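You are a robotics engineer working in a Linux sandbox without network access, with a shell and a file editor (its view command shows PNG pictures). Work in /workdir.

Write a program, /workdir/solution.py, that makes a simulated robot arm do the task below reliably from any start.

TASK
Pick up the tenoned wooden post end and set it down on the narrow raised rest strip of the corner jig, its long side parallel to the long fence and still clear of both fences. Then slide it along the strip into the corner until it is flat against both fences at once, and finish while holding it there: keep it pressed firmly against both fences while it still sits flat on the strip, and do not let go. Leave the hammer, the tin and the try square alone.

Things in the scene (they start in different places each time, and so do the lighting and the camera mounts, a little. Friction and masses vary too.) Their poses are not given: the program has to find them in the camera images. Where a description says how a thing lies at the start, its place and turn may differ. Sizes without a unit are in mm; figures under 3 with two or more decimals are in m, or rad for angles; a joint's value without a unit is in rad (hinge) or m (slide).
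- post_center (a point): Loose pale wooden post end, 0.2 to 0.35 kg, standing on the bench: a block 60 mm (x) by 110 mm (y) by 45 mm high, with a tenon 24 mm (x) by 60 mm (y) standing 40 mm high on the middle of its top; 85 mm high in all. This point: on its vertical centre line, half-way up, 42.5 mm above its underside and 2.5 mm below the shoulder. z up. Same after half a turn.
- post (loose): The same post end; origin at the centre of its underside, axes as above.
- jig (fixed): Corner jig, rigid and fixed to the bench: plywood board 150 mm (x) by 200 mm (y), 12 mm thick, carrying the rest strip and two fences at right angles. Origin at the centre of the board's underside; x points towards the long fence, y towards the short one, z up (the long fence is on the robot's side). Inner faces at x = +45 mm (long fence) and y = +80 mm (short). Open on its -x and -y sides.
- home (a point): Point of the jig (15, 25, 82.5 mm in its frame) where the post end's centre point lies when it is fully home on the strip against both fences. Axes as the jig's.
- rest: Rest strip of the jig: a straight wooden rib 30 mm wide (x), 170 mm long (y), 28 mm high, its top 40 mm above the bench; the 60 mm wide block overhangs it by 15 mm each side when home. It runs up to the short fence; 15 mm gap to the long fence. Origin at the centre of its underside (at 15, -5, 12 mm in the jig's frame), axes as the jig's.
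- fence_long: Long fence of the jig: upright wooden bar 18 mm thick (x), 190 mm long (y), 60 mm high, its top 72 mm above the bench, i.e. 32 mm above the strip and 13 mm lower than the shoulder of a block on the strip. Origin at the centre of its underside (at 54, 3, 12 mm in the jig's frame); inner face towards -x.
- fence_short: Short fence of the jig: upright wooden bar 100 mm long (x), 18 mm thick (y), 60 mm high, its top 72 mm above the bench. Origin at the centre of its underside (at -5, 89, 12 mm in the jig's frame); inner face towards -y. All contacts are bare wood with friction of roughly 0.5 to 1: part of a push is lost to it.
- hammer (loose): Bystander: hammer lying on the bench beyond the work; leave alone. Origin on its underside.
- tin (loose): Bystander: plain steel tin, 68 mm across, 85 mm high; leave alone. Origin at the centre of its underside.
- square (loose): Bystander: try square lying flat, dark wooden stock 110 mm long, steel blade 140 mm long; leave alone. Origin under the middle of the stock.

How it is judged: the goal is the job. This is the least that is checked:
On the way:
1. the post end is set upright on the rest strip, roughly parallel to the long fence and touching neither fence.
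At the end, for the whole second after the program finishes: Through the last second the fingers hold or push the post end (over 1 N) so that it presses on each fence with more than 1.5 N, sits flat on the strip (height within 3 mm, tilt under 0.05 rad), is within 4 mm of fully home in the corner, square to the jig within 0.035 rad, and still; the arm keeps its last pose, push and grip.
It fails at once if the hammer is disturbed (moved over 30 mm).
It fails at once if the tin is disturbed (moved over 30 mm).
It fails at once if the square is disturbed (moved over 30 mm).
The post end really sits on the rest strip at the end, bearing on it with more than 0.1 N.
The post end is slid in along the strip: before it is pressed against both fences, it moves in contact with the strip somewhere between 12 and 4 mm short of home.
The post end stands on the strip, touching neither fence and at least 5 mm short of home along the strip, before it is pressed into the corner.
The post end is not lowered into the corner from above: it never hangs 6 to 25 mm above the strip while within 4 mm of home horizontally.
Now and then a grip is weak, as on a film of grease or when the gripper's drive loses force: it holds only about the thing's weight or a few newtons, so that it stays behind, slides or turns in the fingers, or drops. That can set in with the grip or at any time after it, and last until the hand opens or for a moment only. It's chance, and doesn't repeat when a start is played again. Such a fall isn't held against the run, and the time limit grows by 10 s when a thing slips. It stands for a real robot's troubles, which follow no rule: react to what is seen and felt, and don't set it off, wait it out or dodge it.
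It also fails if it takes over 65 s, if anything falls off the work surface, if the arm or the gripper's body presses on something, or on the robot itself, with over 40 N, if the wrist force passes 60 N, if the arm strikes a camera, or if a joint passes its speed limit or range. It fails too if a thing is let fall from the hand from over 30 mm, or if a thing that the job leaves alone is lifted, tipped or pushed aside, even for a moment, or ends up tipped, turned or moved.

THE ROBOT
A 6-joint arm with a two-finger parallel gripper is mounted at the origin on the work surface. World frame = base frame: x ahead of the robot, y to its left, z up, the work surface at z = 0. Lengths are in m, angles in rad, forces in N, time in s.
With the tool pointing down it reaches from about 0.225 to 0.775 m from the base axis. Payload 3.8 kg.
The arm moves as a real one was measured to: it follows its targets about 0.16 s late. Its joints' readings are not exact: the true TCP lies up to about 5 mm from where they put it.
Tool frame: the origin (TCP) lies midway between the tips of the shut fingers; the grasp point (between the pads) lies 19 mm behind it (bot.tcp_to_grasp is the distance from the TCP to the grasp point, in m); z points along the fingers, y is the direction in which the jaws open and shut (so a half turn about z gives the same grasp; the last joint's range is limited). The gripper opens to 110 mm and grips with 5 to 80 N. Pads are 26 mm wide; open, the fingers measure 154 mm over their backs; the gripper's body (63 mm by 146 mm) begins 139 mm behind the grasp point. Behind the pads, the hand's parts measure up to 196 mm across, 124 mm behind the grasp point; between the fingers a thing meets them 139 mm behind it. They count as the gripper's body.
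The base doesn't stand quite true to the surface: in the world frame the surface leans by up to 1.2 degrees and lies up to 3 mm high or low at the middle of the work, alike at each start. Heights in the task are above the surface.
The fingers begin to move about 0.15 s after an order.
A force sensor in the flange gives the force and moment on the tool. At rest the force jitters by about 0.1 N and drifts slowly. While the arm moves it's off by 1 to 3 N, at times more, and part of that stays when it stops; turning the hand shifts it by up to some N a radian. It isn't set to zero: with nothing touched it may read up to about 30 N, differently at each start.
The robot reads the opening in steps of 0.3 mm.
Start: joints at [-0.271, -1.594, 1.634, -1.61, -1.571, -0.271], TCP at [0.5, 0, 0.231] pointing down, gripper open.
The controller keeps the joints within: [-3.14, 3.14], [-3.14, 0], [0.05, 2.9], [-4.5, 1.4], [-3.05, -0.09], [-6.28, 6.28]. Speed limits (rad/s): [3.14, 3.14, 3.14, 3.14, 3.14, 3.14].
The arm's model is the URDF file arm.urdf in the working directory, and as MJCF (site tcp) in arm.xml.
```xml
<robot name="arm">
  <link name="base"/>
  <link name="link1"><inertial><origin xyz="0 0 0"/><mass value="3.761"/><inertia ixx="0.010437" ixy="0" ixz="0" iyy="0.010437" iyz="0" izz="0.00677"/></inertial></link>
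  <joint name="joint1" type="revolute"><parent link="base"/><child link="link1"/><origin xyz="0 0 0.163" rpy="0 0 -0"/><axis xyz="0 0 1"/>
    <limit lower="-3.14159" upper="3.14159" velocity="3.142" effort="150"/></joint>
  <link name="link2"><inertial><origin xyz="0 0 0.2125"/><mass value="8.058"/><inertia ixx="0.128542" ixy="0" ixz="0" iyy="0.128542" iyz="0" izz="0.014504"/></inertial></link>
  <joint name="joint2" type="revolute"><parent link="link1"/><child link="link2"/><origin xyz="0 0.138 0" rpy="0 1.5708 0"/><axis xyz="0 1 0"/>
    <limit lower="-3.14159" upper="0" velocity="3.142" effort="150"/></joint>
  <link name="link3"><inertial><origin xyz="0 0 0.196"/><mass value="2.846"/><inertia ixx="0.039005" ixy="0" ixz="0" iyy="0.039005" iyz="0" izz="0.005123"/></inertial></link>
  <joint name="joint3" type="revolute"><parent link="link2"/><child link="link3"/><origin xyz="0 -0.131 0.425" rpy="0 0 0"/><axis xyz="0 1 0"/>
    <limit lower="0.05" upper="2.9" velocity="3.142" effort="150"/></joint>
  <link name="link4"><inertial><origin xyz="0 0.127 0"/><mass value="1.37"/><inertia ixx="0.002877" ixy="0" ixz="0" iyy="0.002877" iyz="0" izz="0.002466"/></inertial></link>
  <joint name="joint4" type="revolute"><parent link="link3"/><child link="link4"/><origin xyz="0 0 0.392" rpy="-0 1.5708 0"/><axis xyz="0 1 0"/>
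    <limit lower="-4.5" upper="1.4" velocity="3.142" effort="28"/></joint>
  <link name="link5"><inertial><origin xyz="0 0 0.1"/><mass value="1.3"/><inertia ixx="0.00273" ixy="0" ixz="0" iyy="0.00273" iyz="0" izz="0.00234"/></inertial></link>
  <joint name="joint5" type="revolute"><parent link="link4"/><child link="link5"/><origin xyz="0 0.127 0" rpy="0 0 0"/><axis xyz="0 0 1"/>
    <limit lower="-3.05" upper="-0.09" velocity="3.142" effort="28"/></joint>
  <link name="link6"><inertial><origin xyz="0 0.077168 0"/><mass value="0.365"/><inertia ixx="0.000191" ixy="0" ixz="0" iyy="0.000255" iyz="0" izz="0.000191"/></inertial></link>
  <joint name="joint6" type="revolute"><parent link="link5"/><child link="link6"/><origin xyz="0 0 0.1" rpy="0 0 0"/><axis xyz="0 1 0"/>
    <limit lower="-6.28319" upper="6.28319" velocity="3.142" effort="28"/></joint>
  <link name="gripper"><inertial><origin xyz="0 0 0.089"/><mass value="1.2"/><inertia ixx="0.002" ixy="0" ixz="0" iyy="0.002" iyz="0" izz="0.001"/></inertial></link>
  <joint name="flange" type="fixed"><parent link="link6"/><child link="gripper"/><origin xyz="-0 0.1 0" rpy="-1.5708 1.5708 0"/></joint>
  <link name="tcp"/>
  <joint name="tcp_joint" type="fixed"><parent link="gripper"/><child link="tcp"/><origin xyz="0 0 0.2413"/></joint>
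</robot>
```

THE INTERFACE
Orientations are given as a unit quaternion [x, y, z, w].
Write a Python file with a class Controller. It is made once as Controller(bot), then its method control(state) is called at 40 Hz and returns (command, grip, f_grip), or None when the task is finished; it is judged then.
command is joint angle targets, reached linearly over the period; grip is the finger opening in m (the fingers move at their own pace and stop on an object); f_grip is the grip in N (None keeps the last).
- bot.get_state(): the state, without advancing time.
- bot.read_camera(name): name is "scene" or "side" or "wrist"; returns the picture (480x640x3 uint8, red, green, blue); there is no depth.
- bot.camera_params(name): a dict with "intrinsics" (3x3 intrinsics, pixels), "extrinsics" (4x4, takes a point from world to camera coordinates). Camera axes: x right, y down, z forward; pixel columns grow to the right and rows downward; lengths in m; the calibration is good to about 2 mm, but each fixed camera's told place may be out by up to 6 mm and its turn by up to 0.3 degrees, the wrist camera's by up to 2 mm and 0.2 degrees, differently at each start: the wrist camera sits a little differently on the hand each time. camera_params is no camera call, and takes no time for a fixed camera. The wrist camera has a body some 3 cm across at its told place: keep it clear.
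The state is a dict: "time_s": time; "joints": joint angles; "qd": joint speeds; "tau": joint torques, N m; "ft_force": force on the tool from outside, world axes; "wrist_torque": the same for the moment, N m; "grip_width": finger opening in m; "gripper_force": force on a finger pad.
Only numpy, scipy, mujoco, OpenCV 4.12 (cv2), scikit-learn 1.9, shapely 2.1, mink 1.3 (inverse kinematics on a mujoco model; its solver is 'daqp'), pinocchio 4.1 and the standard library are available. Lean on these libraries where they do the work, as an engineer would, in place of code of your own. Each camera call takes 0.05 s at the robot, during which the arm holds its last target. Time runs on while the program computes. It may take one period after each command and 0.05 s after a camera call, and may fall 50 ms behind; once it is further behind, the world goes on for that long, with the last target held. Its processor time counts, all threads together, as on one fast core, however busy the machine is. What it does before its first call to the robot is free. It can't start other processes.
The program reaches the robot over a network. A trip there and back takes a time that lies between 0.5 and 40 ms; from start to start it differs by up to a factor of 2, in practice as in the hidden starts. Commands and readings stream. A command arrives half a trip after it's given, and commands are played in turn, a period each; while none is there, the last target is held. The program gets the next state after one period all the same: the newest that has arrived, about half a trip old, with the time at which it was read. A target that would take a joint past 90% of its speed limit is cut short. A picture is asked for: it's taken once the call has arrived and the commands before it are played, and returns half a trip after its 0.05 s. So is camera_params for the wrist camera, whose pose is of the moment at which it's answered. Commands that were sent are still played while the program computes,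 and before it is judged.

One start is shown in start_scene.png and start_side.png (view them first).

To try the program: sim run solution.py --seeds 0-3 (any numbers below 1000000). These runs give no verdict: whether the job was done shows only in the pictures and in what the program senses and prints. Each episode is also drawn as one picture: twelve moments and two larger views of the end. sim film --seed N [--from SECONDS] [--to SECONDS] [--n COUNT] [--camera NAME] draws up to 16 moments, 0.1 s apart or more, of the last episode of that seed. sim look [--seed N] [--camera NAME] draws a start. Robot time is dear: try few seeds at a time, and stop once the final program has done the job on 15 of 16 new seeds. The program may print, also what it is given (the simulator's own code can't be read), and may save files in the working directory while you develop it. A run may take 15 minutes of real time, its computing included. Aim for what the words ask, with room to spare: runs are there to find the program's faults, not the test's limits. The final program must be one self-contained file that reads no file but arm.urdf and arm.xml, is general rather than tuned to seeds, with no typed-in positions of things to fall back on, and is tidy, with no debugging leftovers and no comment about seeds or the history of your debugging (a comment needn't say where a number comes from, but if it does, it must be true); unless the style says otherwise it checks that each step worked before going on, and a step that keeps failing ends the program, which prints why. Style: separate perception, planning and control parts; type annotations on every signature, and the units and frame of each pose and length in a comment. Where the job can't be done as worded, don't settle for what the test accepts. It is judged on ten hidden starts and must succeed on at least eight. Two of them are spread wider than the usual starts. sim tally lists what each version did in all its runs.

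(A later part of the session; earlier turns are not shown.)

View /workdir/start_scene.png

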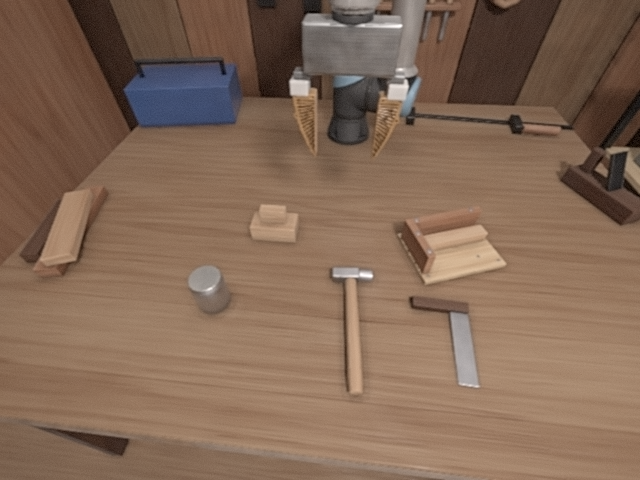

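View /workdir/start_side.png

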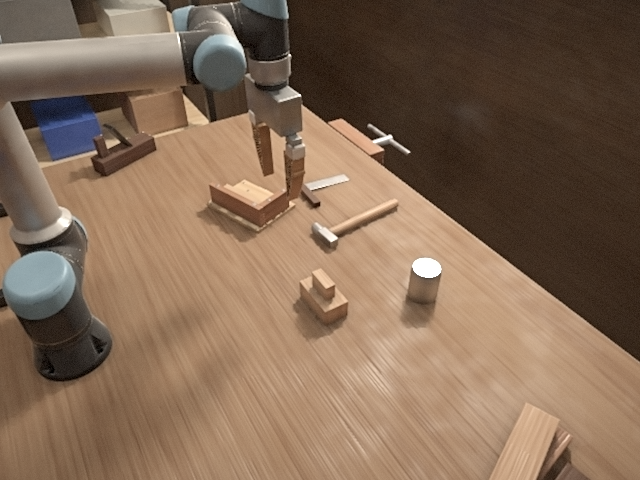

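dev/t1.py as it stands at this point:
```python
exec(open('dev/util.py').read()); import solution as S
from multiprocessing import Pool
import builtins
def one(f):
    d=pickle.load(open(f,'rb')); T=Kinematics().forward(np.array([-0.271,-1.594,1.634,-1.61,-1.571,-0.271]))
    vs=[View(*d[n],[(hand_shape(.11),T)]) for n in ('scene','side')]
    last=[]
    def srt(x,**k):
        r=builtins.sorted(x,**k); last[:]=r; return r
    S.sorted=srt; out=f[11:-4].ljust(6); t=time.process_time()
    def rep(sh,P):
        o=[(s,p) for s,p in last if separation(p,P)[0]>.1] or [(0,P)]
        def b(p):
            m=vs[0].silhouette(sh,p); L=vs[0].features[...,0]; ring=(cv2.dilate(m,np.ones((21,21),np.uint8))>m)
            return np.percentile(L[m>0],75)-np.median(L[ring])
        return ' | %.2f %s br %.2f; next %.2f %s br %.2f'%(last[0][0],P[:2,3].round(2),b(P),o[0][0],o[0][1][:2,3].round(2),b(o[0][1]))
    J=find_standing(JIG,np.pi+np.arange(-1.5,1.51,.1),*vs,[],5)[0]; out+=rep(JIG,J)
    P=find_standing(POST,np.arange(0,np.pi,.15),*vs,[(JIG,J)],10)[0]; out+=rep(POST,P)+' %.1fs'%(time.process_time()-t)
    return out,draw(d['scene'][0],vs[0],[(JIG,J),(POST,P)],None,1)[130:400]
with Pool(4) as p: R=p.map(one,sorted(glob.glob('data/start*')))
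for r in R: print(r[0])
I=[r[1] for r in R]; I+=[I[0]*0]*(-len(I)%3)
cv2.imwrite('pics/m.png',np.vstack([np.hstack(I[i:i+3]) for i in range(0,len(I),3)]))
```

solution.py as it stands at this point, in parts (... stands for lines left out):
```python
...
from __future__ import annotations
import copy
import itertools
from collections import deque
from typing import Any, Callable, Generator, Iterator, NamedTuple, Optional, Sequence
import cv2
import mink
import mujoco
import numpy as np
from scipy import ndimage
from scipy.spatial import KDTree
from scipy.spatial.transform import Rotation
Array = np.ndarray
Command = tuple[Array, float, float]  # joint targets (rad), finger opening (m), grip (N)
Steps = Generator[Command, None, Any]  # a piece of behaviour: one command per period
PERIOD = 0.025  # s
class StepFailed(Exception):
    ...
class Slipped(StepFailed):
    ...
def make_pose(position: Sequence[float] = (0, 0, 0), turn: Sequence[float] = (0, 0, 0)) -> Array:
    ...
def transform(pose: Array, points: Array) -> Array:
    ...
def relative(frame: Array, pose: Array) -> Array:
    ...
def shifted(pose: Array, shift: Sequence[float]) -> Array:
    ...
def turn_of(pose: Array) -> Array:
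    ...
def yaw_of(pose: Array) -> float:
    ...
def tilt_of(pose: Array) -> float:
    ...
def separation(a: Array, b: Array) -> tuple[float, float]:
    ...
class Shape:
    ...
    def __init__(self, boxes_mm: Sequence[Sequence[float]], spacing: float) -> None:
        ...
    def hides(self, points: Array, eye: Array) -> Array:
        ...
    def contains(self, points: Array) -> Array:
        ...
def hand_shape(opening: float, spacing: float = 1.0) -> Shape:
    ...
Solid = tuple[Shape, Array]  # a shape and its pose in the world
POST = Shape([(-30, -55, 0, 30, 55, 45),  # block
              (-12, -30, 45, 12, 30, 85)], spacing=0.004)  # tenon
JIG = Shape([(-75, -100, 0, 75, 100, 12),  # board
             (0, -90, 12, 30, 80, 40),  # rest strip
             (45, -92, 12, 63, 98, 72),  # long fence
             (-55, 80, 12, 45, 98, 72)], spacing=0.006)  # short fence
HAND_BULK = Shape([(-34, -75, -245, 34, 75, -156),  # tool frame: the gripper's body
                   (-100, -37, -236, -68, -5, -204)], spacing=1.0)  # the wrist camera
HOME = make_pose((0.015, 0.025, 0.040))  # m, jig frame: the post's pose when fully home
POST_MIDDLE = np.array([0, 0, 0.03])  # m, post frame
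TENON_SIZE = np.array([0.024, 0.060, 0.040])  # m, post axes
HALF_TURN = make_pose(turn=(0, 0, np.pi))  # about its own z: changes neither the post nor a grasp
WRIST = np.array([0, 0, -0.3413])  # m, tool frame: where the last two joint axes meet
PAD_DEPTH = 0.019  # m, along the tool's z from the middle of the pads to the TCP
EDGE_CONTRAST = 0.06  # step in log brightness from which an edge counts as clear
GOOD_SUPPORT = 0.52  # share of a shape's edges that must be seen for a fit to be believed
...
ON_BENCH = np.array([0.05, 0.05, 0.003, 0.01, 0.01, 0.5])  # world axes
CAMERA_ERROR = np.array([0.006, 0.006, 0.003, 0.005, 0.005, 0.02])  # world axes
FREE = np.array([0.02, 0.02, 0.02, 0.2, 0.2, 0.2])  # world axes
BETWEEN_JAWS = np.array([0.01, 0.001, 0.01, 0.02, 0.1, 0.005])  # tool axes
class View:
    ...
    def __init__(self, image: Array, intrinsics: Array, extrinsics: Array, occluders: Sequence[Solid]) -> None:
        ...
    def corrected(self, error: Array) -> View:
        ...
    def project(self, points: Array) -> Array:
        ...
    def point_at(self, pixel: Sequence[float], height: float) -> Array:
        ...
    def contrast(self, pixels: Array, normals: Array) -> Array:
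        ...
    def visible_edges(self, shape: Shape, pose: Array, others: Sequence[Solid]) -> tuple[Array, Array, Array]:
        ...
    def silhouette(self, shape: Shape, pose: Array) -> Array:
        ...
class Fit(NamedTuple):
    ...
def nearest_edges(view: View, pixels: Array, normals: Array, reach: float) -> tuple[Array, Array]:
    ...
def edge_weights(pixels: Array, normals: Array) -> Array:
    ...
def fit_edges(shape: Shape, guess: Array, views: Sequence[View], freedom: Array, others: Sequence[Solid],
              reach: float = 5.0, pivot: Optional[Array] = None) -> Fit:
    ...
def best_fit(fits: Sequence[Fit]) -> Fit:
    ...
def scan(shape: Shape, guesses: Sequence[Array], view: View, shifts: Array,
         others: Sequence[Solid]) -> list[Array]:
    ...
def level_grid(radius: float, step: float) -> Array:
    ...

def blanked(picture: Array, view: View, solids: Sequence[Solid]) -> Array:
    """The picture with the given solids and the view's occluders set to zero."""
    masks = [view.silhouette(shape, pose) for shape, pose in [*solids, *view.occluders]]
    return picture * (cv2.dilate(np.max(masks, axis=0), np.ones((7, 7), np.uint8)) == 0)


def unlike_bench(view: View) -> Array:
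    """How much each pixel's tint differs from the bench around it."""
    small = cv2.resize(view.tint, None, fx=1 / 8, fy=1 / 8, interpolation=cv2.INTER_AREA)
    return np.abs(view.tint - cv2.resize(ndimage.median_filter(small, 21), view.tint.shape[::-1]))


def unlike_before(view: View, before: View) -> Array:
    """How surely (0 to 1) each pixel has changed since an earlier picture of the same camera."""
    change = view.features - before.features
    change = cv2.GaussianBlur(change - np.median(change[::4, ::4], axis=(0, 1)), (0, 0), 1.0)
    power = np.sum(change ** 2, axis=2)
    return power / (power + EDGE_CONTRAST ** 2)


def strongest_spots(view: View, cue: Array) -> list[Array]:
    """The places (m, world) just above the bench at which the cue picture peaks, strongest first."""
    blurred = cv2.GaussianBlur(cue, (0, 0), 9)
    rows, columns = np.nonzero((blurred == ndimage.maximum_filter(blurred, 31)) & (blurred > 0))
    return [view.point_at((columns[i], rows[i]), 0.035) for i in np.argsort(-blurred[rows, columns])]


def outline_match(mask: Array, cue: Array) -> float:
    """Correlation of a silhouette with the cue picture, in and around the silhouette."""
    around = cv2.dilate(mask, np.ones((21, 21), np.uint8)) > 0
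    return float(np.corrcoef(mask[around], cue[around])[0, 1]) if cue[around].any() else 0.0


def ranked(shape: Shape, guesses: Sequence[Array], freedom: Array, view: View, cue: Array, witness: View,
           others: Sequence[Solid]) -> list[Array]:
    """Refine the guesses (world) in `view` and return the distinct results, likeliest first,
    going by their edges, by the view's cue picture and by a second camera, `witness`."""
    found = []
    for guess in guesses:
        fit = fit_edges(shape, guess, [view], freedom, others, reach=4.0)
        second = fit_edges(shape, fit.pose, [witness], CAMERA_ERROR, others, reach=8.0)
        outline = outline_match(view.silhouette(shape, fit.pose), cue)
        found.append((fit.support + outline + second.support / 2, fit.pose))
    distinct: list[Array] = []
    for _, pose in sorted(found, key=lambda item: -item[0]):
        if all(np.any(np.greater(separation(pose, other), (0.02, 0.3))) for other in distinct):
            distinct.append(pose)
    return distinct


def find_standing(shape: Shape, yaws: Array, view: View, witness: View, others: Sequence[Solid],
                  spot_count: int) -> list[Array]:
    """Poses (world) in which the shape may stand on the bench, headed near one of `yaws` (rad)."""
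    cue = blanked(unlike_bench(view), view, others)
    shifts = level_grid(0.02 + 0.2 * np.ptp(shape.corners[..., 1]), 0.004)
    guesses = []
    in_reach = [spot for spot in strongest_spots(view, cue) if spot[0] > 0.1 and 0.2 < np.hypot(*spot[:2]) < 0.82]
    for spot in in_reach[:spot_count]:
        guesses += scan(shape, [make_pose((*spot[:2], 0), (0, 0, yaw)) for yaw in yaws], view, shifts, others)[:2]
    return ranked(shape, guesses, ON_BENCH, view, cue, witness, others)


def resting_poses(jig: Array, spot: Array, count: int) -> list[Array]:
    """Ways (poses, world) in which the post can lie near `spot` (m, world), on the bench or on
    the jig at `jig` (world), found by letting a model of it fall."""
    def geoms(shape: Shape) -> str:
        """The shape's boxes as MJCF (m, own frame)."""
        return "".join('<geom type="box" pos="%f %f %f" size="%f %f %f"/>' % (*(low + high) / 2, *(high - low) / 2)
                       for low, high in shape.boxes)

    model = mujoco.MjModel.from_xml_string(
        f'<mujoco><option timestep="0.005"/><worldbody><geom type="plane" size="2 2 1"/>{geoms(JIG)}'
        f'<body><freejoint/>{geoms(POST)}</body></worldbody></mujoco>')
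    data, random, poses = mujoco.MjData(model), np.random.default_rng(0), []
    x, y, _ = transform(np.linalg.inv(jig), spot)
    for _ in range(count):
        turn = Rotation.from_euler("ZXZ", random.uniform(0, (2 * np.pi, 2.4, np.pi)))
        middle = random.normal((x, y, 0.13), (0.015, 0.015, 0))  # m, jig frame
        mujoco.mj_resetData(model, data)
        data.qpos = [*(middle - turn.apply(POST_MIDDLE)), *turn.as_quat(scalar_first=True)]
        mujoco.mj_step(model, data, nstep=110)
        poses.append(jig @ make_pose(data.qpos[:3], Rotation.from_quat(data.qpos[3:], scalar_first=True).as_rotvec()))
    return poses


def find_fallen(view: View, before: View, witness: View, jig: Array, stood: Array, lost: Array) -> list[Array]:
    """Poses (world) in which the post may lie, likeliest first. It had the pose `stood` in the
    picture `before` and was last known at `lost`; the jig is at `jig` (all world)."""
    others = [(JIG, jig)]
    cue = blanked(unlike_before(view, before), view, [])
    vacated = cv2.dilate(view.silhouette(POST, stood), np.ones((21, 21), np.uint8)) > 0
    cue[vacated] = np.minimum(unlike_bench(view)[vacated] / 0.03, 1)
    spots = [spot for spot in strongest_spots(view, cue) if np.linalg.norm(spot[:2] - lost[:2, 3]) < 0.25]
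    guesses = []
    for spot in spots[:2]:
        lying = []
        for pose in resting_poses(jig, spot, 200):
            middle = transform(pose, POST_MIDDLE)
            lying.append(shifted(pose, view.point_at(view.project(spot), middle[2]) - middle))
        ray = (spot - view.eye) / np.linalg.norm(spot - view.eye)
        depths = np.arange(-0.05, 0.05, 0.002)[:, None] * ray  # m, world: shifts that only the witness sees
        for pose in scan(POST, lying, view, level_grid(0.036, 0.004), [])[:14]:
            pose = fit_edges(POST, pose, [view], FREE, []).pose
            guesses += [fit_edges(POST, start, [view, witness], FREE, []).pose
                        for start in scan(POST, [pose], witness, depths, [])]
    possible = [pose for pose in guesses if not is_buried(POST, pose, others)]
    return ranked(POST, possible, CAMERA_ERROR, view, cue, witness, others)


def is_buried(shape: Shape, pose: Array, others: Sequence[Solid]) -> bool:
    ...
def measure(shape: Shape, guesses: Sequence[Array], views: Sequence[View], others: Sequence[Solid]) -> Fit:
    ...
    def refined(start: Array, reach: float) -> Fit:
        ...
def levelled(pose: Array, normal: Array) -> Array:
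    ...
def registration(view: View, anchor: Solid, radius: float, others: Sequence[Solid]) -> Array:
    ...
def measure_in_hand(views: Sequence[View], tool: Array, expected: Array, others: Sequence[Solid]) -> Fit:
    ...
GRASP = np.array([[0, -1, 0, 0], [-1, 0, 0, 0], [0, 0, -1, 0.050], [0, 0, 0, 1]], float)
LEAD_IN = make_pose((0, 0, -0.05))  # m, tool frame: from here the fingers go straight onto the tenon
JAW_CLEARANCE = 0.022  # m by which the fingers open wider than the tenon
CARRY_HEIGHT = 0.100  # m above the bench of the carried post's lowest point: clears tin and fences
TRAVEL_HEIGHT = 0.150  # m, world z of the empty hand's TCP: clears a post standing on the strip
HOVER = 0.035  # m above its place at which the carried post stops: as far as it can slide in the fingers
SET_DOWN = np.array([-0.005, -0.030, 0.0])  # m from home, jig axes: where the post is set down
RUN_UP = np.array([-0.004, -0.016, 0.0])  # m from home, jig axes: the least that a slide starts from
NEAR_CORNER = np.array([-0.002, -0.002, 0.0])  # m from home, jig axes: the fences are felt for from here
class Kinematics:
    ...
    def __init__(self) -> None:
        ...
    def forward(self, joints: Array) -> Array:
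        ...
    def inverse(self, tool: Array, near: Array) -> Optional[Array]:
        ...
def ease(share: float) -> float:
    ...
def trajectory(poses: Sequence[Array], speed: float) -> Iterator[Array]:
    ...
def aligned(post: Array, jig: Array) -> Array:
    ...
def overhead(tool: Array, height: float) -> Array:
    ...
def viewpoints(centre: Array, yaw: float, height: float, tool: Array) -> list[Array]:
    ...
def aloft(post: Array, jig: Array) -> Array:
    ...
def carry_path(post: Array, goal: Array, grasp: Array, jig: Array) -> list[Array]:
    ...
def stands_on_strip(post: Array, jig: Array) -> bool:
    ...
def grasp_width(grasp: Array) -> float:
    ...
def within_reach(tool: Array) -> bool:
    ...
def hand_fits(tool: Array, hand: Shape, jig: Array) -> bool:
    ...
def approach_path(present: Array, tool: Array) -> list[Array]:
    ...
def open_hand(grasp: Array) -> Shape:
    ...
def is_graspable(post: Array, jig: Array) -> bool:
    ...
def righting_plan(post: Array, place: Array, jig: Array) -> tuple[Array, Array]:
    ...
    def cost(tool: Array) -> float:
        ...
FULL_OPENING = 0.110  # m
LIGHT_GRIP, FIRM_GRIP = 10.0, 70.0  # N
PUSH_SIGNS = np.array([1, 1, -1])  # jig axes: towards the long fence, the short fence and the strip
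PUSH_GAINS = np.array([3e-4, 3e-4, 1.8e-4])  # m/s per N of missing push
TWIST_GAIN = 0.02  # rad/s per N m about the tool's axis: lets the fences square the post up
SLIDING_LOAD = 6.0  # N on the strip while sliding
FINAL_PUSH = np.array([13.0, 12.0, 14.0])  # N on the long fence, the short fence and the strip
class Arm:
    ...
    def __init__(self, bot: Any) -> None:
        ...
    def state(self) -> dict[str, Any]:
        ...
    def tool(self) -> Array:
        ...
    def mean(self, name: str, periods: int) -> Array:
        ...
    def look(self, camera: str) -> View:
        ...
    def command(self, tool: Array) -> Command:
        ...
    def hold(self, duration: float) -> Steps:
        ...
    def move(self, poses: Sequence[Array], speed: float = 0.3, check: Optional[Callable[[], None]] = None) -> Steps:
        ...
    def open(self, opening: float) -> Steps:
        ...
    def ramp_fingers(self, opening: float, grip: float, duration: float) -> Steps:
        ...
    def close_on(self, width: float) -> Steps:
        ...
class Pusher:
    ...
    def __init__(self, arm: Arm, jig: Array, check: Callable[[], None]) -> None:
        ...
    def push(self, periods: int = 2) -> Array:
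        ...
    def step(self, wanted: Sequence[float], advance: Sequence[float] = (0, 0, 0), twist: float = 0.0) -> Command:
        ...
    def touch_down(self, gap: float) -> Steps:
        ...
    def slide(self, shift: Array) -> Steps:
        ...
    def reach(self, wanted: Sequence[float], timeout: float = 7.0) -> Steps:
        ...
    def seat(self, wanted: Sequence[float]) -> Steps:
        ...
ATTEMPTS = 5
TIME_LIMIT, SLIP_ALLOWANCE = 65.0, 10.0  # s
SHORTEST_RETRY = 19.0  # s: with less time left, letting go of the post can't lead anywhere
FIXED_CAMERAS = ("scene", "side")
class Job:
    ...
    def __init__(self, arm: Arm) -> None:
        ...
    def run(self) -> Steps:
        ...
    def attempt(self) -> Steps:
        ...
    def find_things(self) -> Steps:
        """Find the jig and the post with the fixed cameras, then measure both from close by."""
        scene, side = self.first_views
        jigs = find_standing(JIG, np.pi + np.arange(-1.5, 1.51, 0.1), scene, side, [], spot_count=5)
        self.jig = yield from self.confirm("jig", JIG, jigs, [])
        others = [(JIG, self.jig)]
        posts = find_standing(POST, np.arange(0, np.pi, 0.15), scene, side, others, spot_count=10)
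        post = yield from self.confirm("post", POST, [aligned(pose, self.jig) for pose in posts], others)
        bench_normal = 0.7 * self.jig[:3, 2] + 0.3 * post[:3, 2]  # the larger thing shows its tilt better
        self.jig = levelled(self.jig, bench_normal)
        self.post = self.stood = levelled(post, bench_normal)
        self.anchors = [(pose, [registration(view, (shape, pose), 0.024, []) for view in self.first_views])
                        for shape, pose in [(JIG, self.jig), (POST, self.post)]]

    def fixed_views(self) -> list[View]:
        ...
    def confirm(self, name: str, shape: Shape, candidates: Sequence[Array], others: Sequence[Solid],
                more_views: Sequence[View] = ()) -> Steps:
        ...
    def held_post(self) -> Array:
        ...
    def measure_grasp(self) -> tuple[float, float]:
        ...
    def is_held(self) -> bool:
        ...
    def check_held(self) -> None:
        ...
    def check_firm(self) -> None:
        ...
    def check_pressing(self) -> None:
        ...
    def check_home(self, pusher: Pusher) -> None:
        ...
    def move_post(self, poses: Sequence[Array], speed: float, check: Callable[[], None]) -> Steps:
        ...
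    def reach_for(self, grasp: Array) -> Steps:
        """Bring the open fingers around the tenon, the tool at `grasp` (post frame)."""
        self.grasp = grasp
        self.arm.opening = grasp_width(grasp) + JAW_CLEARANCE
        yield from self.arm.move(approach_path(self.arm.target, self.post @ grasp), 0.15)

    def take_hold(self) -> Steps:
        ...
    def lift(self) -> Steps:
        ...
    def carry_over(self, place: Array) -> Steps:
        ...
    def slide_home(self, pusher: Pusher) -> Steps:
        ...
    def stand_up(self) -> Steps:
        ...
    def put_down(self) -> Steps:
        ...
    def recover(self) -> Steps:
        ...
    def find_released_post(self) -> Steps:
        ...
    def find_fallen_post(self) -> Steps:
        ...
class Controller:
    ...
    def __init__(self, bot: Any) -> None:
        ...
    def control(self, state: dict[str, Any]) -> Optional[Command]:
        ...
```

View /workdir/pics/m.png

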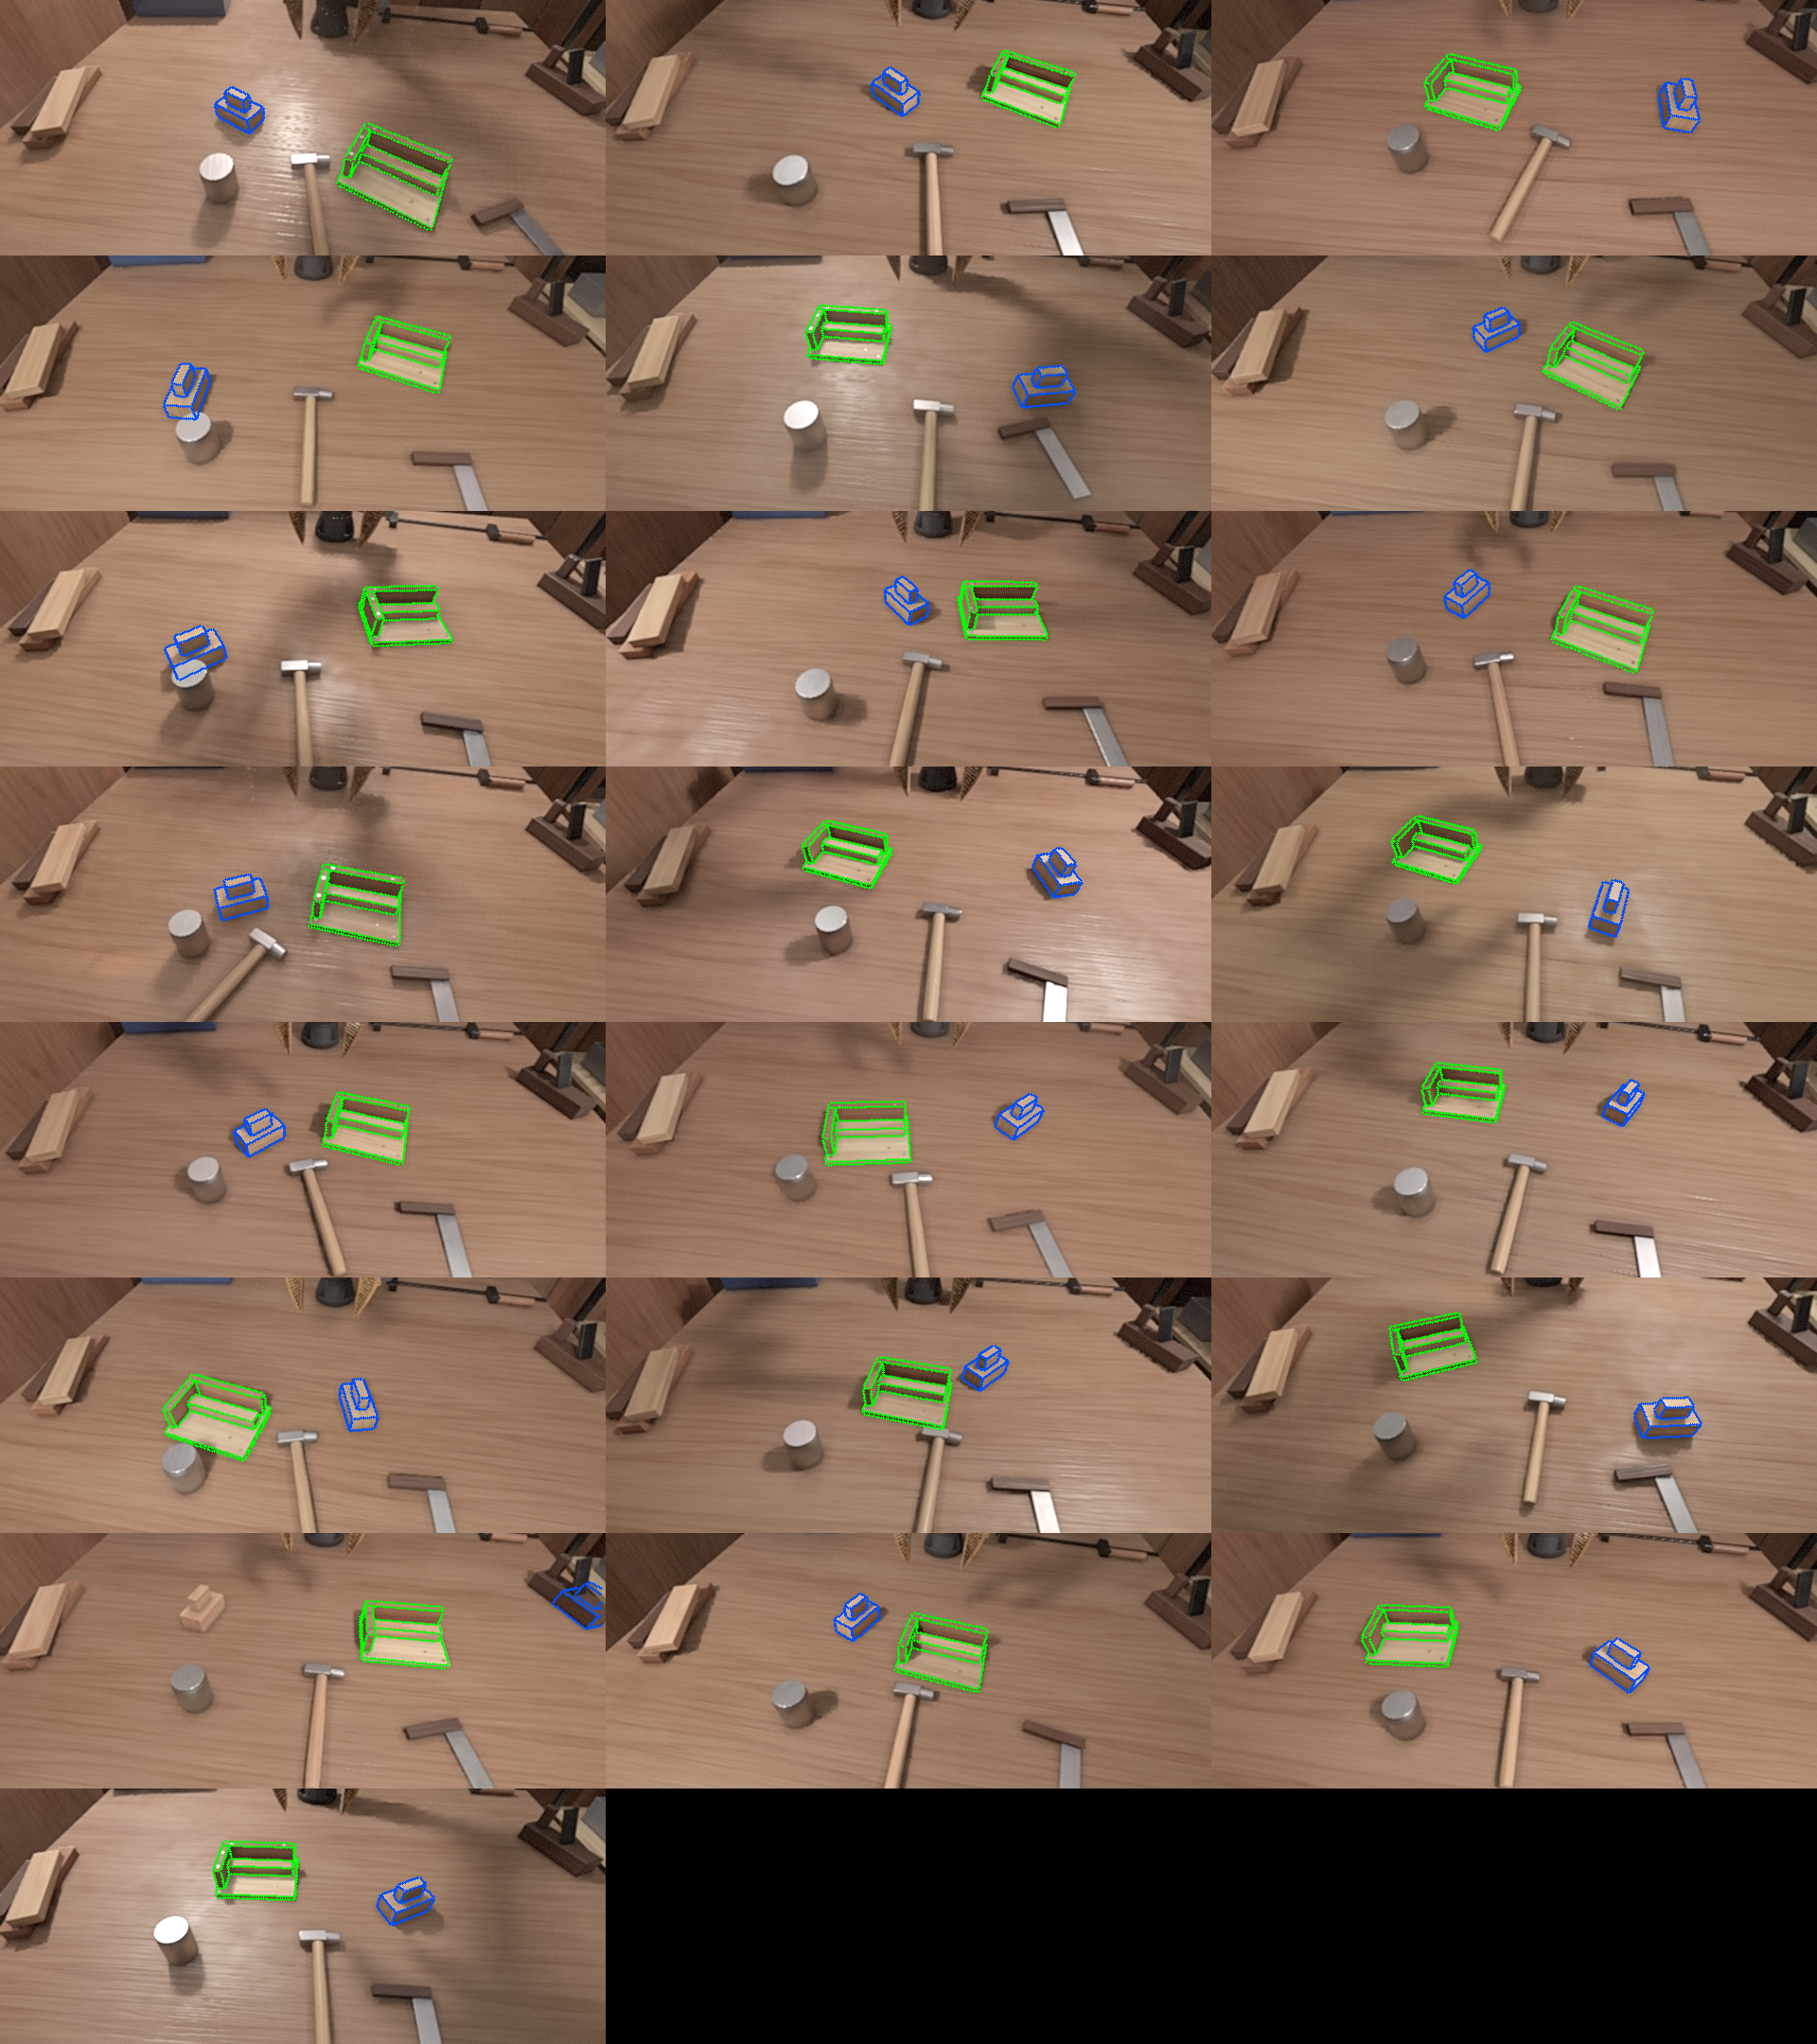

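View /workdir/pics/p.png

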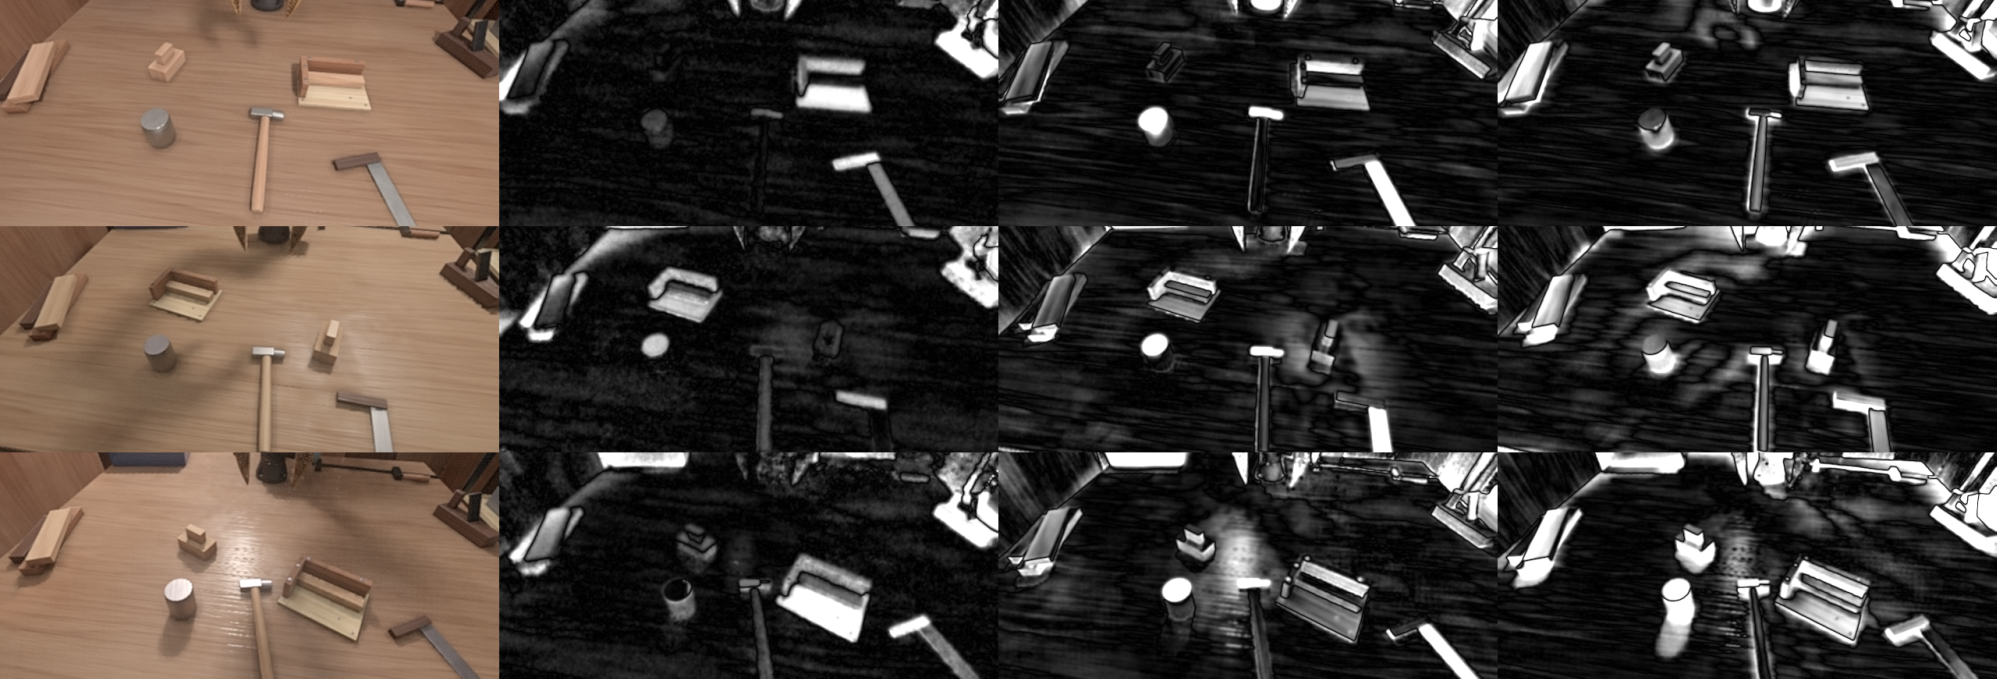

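```bash
cd /workdir; python3 - <<'E'
exec(open('dev/ed.py').read())
between("def unlike_bench","def unlike_before",'''def unlike_bench(view: View) -> Array:
    """How surely (0 to 1) each pixel differs from the bench around it, in brightness or in tint."""
    small = cv2.resize(view.features, None, fx=1 / 8, fy=1 / 8, interpolation=cv2.INTER_AREA)
    bench = cv2.resize(ndimage.median_filter(small, (17, 17, 1)), view.tint.shape[::-1])
    power = np.sum(((view.features - bench) / np.float32((0.2, 0.08))) ** 2, axis=2)
    return power / (power + 1)


''')
rep("np.minimum(unlike_bench(view)[vacated] / 0.03, 1)","unlike_bench(view)[vacated]")
between("def outline_match","def ranked",'''def looks_right(mask: Array, view: View, cue: Array) -> float:
    """How well a silhouette correlates with the cue picture, less a penalty if what it covers is
    darker than its surroundings: the post and the jig's board are of pale wood."""
    around = cv2.dilate(mask, np.ones((21, 21), np.uint8)) > 0
    if not cue[around].any():
        return 0.0
    brightness = view.features[..., 0]
    paleness = np.percentile(brightness[mask > 0], 80) - np.percentile(brightness[around & (mask == 0)], 65)
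    return float(np.corrcoef(mask[around], cue[around])[0, 1] + 2 * min(paleness, 0))


''')
rep('''        outline = outline_match(view.silhouette(shape, fit.pose), cue)
        found.append((fit.support + outline + second.support / 2, fit.pose))''','''        looks = looks_right(view.silhouette(shape, fit.pose), view, cue)
        found.append((fit.support + second.support + 0.6 * looks, fit.pose))''')
between("def find_standing","def resting_poses",'''def find_standing(shape: Shape, yaws: Array, view: View, witness: View, others: Sequence[Solid],
                  cell_count: int) -> list[Array]:
    """Poses (world) in which the shape may stand on the bench, headed near one of `yaws` (rad), likeliest
    first. Of the cells of a grid over the arm's reach, the `cell_count` least like bare bench are searched."""
    cue = blanked(unlike_bench(view), view, others)
    cells = np.array([cell for cell in level_grid(0.84, 0.06) if cell[0] > 0.1 and 0.2 < np.hypot(*cell[:2]) < 0.8])
    columns, rows = view.project(cells + (0, 0, 0.035)).T
    filling = ndimage.map_coordinates(cv2.GaussianBlur(cue, (0, 0), 9), [rows, columns], order=1)
    stances = [make_pose(turn=(0, 0, yaw)) for yaw in yaws]
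    tried = [shifted(stance, cell) for cell in cells[np.argsort(-filling)[:cell_count]] for stance in stances]
    guesses: list[Array] = []
    for pose in scan(shape, tried, view, level_grid(0.032, 0.004), others):
        if len(guesses) < 24 and sum(np.linalg.norm((pose - other)[:2, 3]) < 0.07 for other in guesses) < 2:
            guesses.append(pose)
    return ranked(shape, guesses, ON_BENCH, view, cue, witness, others)


''')
rep("spot_count=5","cell_count=25"); rep("spot_count=10","cell_count=55")
rep("        yield from self.arm.move(approach_path","        yield from self.arm.move(approach_path"); rep("        self.arm.opening = grasp_width(grasp) + JAW_CLEARANCE\n","        yield from self.arm.open(grasp_width(grasp) + JAW_CLEARANCE)\n")
save()
E
sed -i 's/,\[\],5)/,[],25)/; s/,10)\[0\]/,55)[0]/' dev/t1.py
python3 - <<'E'
s=open('dev/t1.py').read()
s=s.replace("    return out,","""    cells=np.array([c for c in level_grid(0.84, 0.06) if c[0] > 0.1 and 0.2 < np.hypot(*c[:2]) < 0.8]); c,r=vs[0].project(cells+(0,0,.035)).T
    for X,o in ((J,[]),(P,[(JIG,J)])):
        fl=ndimage.map_coordinates(cv2.GaussianBlur(blanked(unlike_bench(vs[0]),vs[0],o),(0,0),9),[r,c],order=1); out+=' rank %d'%(fl>fl[np.linalg.norm(cells-X[:3,3],axis=1).argmin()]).sum()
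    return out,""")
open('dev/t1.py','w').write(s)
E
OMP_NUM_THREADS=1 python3 dev/t1.py
```

```text
16577  | 2.16 [0.67 0.17] br 0.30; next 1.16 [0.26 0.76] br -0.23 | 1.95 [ 0.53 -0.21] br -0.00; next 0.98 [ 0.68 -0.02] br 0.22 4.3s rank 13 rank 12
17832  | 1.97 [0.42 0.28] br 0.39; next 1.02 [0.31 0.67] br 0.00 | 2.02 [ 0.49 -0.07] br 0.23; next 0.98 [0.45 0.15] br 0.00 4.3s rank 7 rank 9
25719  | 1.76 [ 0.5  -0.15] br 0.28; next 0.99 [0.33 0.68] br -0.03 | 2.14 [0.52 0.34] br 0.21; next 1.08 [ 0.69 -0.  ] br 0.09 4.4s rank 8 rank 10
26432  | 1.92 [0.48 0.25] br 0.33; next 1.17 [0.27 0.74] br -0.11 | 2.00 [ 0.64 -0.27] br 0.21; next 1.04 [0.25 0.69] br -0.39 4.4s rank 3 rank 19
27499  | 2.03 [ 0.45 -0.2 ] br 0.16; next 0.97 [0.33 0.67] br 0.07 | 1.84 [0.6  0.28] br 0.18; next 1.16 [0.33 0.73] br -0.11 4.4s rank 13 rank 9
27818  | 1.87 [0.51 0.16] br 0.32; next 1.07 [0.26 0.76] br -0.33 | 1.97 [ 0.43 -0.09] br 0.18; next 0.87 [0.33 0.74] br -0.31 4.2s rank 4 rank 21
31303  | 2.12 [0.46 0.21] br 0.17; next 0.93 [0.34 0.68] br -0.01 | 1.85 [ 0.67 -0.27] br 0.26; next 1.02 [0.2  0.72] br 0.45 4.2s rank 14 rank 5
32720  | 2.20 [0.47 0.19] br 0.21; next 1.33 [0.28 0.74] br -0.33 | 1.83 [ 0.47 -0.06] br 0.20; next 1.07 [0.26 0.69] br -0.44 4.2s rank 4 rank 10
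37822  | 2.00 [0.57 0.2 ] br 0.35; next 1.19 [0.26 0.75] br -0.28 | 1.64 [ 0.48 -0.15] br 0.20; next 1.07 [0.14 0.76] br 0.29 4.4s rank 3 rank 25
45389  | 2.16 [0.61 0.1 ] br 0.29; next 1.07 [0.27 0.75] br -0.33 | 1.92 [ 0.63 -0.17] br 0.20; next 0.90 [0.4  0.68] br 0.02 4.4s rank 9 rank 9
49667  | 1.79 [ 0.48 -0.23] br 0.30; next 0.97 [0.14 0.81] br 0.88 | 2.20 [0.48 0.33] br 0.12; next 1.06 [0.27 0.63] br -0.05 4.3s rank 1 rank 5
52195  | 2.08 [ 0.47 -0.27] br 0.25; next 0.92 [0.33 0.68] br -0.01 | 1.81 [0.62 0.19] br 0.03; next 1.11 [0.32 0.75] br 0.32 4.2s rank 11 rank 48
57813  | 1.99 [0.51 0.14] br 0.35; next 1.03 [0.28 0.75] br -0.28 | 2.05 [ 0.55 -0.14] br 0.28; next 1.16 [0.47 0.04] br 0.04 4.2s rank 9 rank 8
66854  | 1.89 [ 0.59 -0.12] br 0.34; next 1.11 [0.26 0.75] br -0.23 | 1.90 [0.48 0.26] br 0.27; next 0.89 [0.09 0.8 ] br 0.25 4.1s rank 0 rank 6
6837   | 2.11 [ 0.43 -0.19] br 0.17; next 1.02 [0.33 0.66] br 0.00 | 1.95 [0.4  0.25] br 0.27; next 1.01 [0.16 0.75] br 0.44 4.2s rank 13 rank 11
70365  | 1.99 [ 0.66 -0.22] br 0.36; next 0.90 [0.28 0.74] br -0.40 | 2.02 [0.57 0.1 ] br 0.27; next 1.02 [0.26 0.69] br -0.26 4.3s rank 3 rank 8
71349  | 2.05 [ 0.54 -0.02] br 0.21; next 0.98 [0.3  0.68] br -0.00 | 1.86 [0.44 0.18] br 0.14; next 1.10 [0.33 0.73] br 0.01 4.2s rank 6 rank 14
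74836  | 1.67 [ 0.46 -0.28] br 0.24; next 0.98 [0.32 0.75] br -0.34 | 2.00 [0.63 0.3 ] br 0.18; next 1.08 [0.28 0.7 ] br -0.05 4.5s rank 8 rank 2
8210   | 1.79 [0.5  0.22] br 0.37; next 1.09 [0.32 0.68] br -0.02 | 1.97 [ 0.47 -0.3 ] br 0.22; next 0.90 [0.27 0.74] br 0.00 4.3s rank 9 rank 20
85466  | 1.93 [0.55 0.04] br 0.23; next 1.18 [0.15 0.81] br 0.03 | 2.11 [ 0.48 -0.2 ] br 0.26; next 1.01 [0.09 0.8 ] br 0.07 4.6s rank 12 rank 14
9176   | 1.91 [ 0.55 -0.31] br 0.34; next 1.05 [0.32 0.69] br -0.02 | 2.20 [0.57 0.2 ] br 0.31; next 1.05 [0.27 0.7 ] br -0.28 4.4s rank 7 rank 13
96824  | 2.02 [ 0.46 -0.14] br 0.16; next 1.43 [0.28 0.75] br 0.01 | 1.99 [0.55 0.23] br 0.13; next 1.14 [ 0.71 -0.27] br 0.43 4.8s rank 7 rank 10
```

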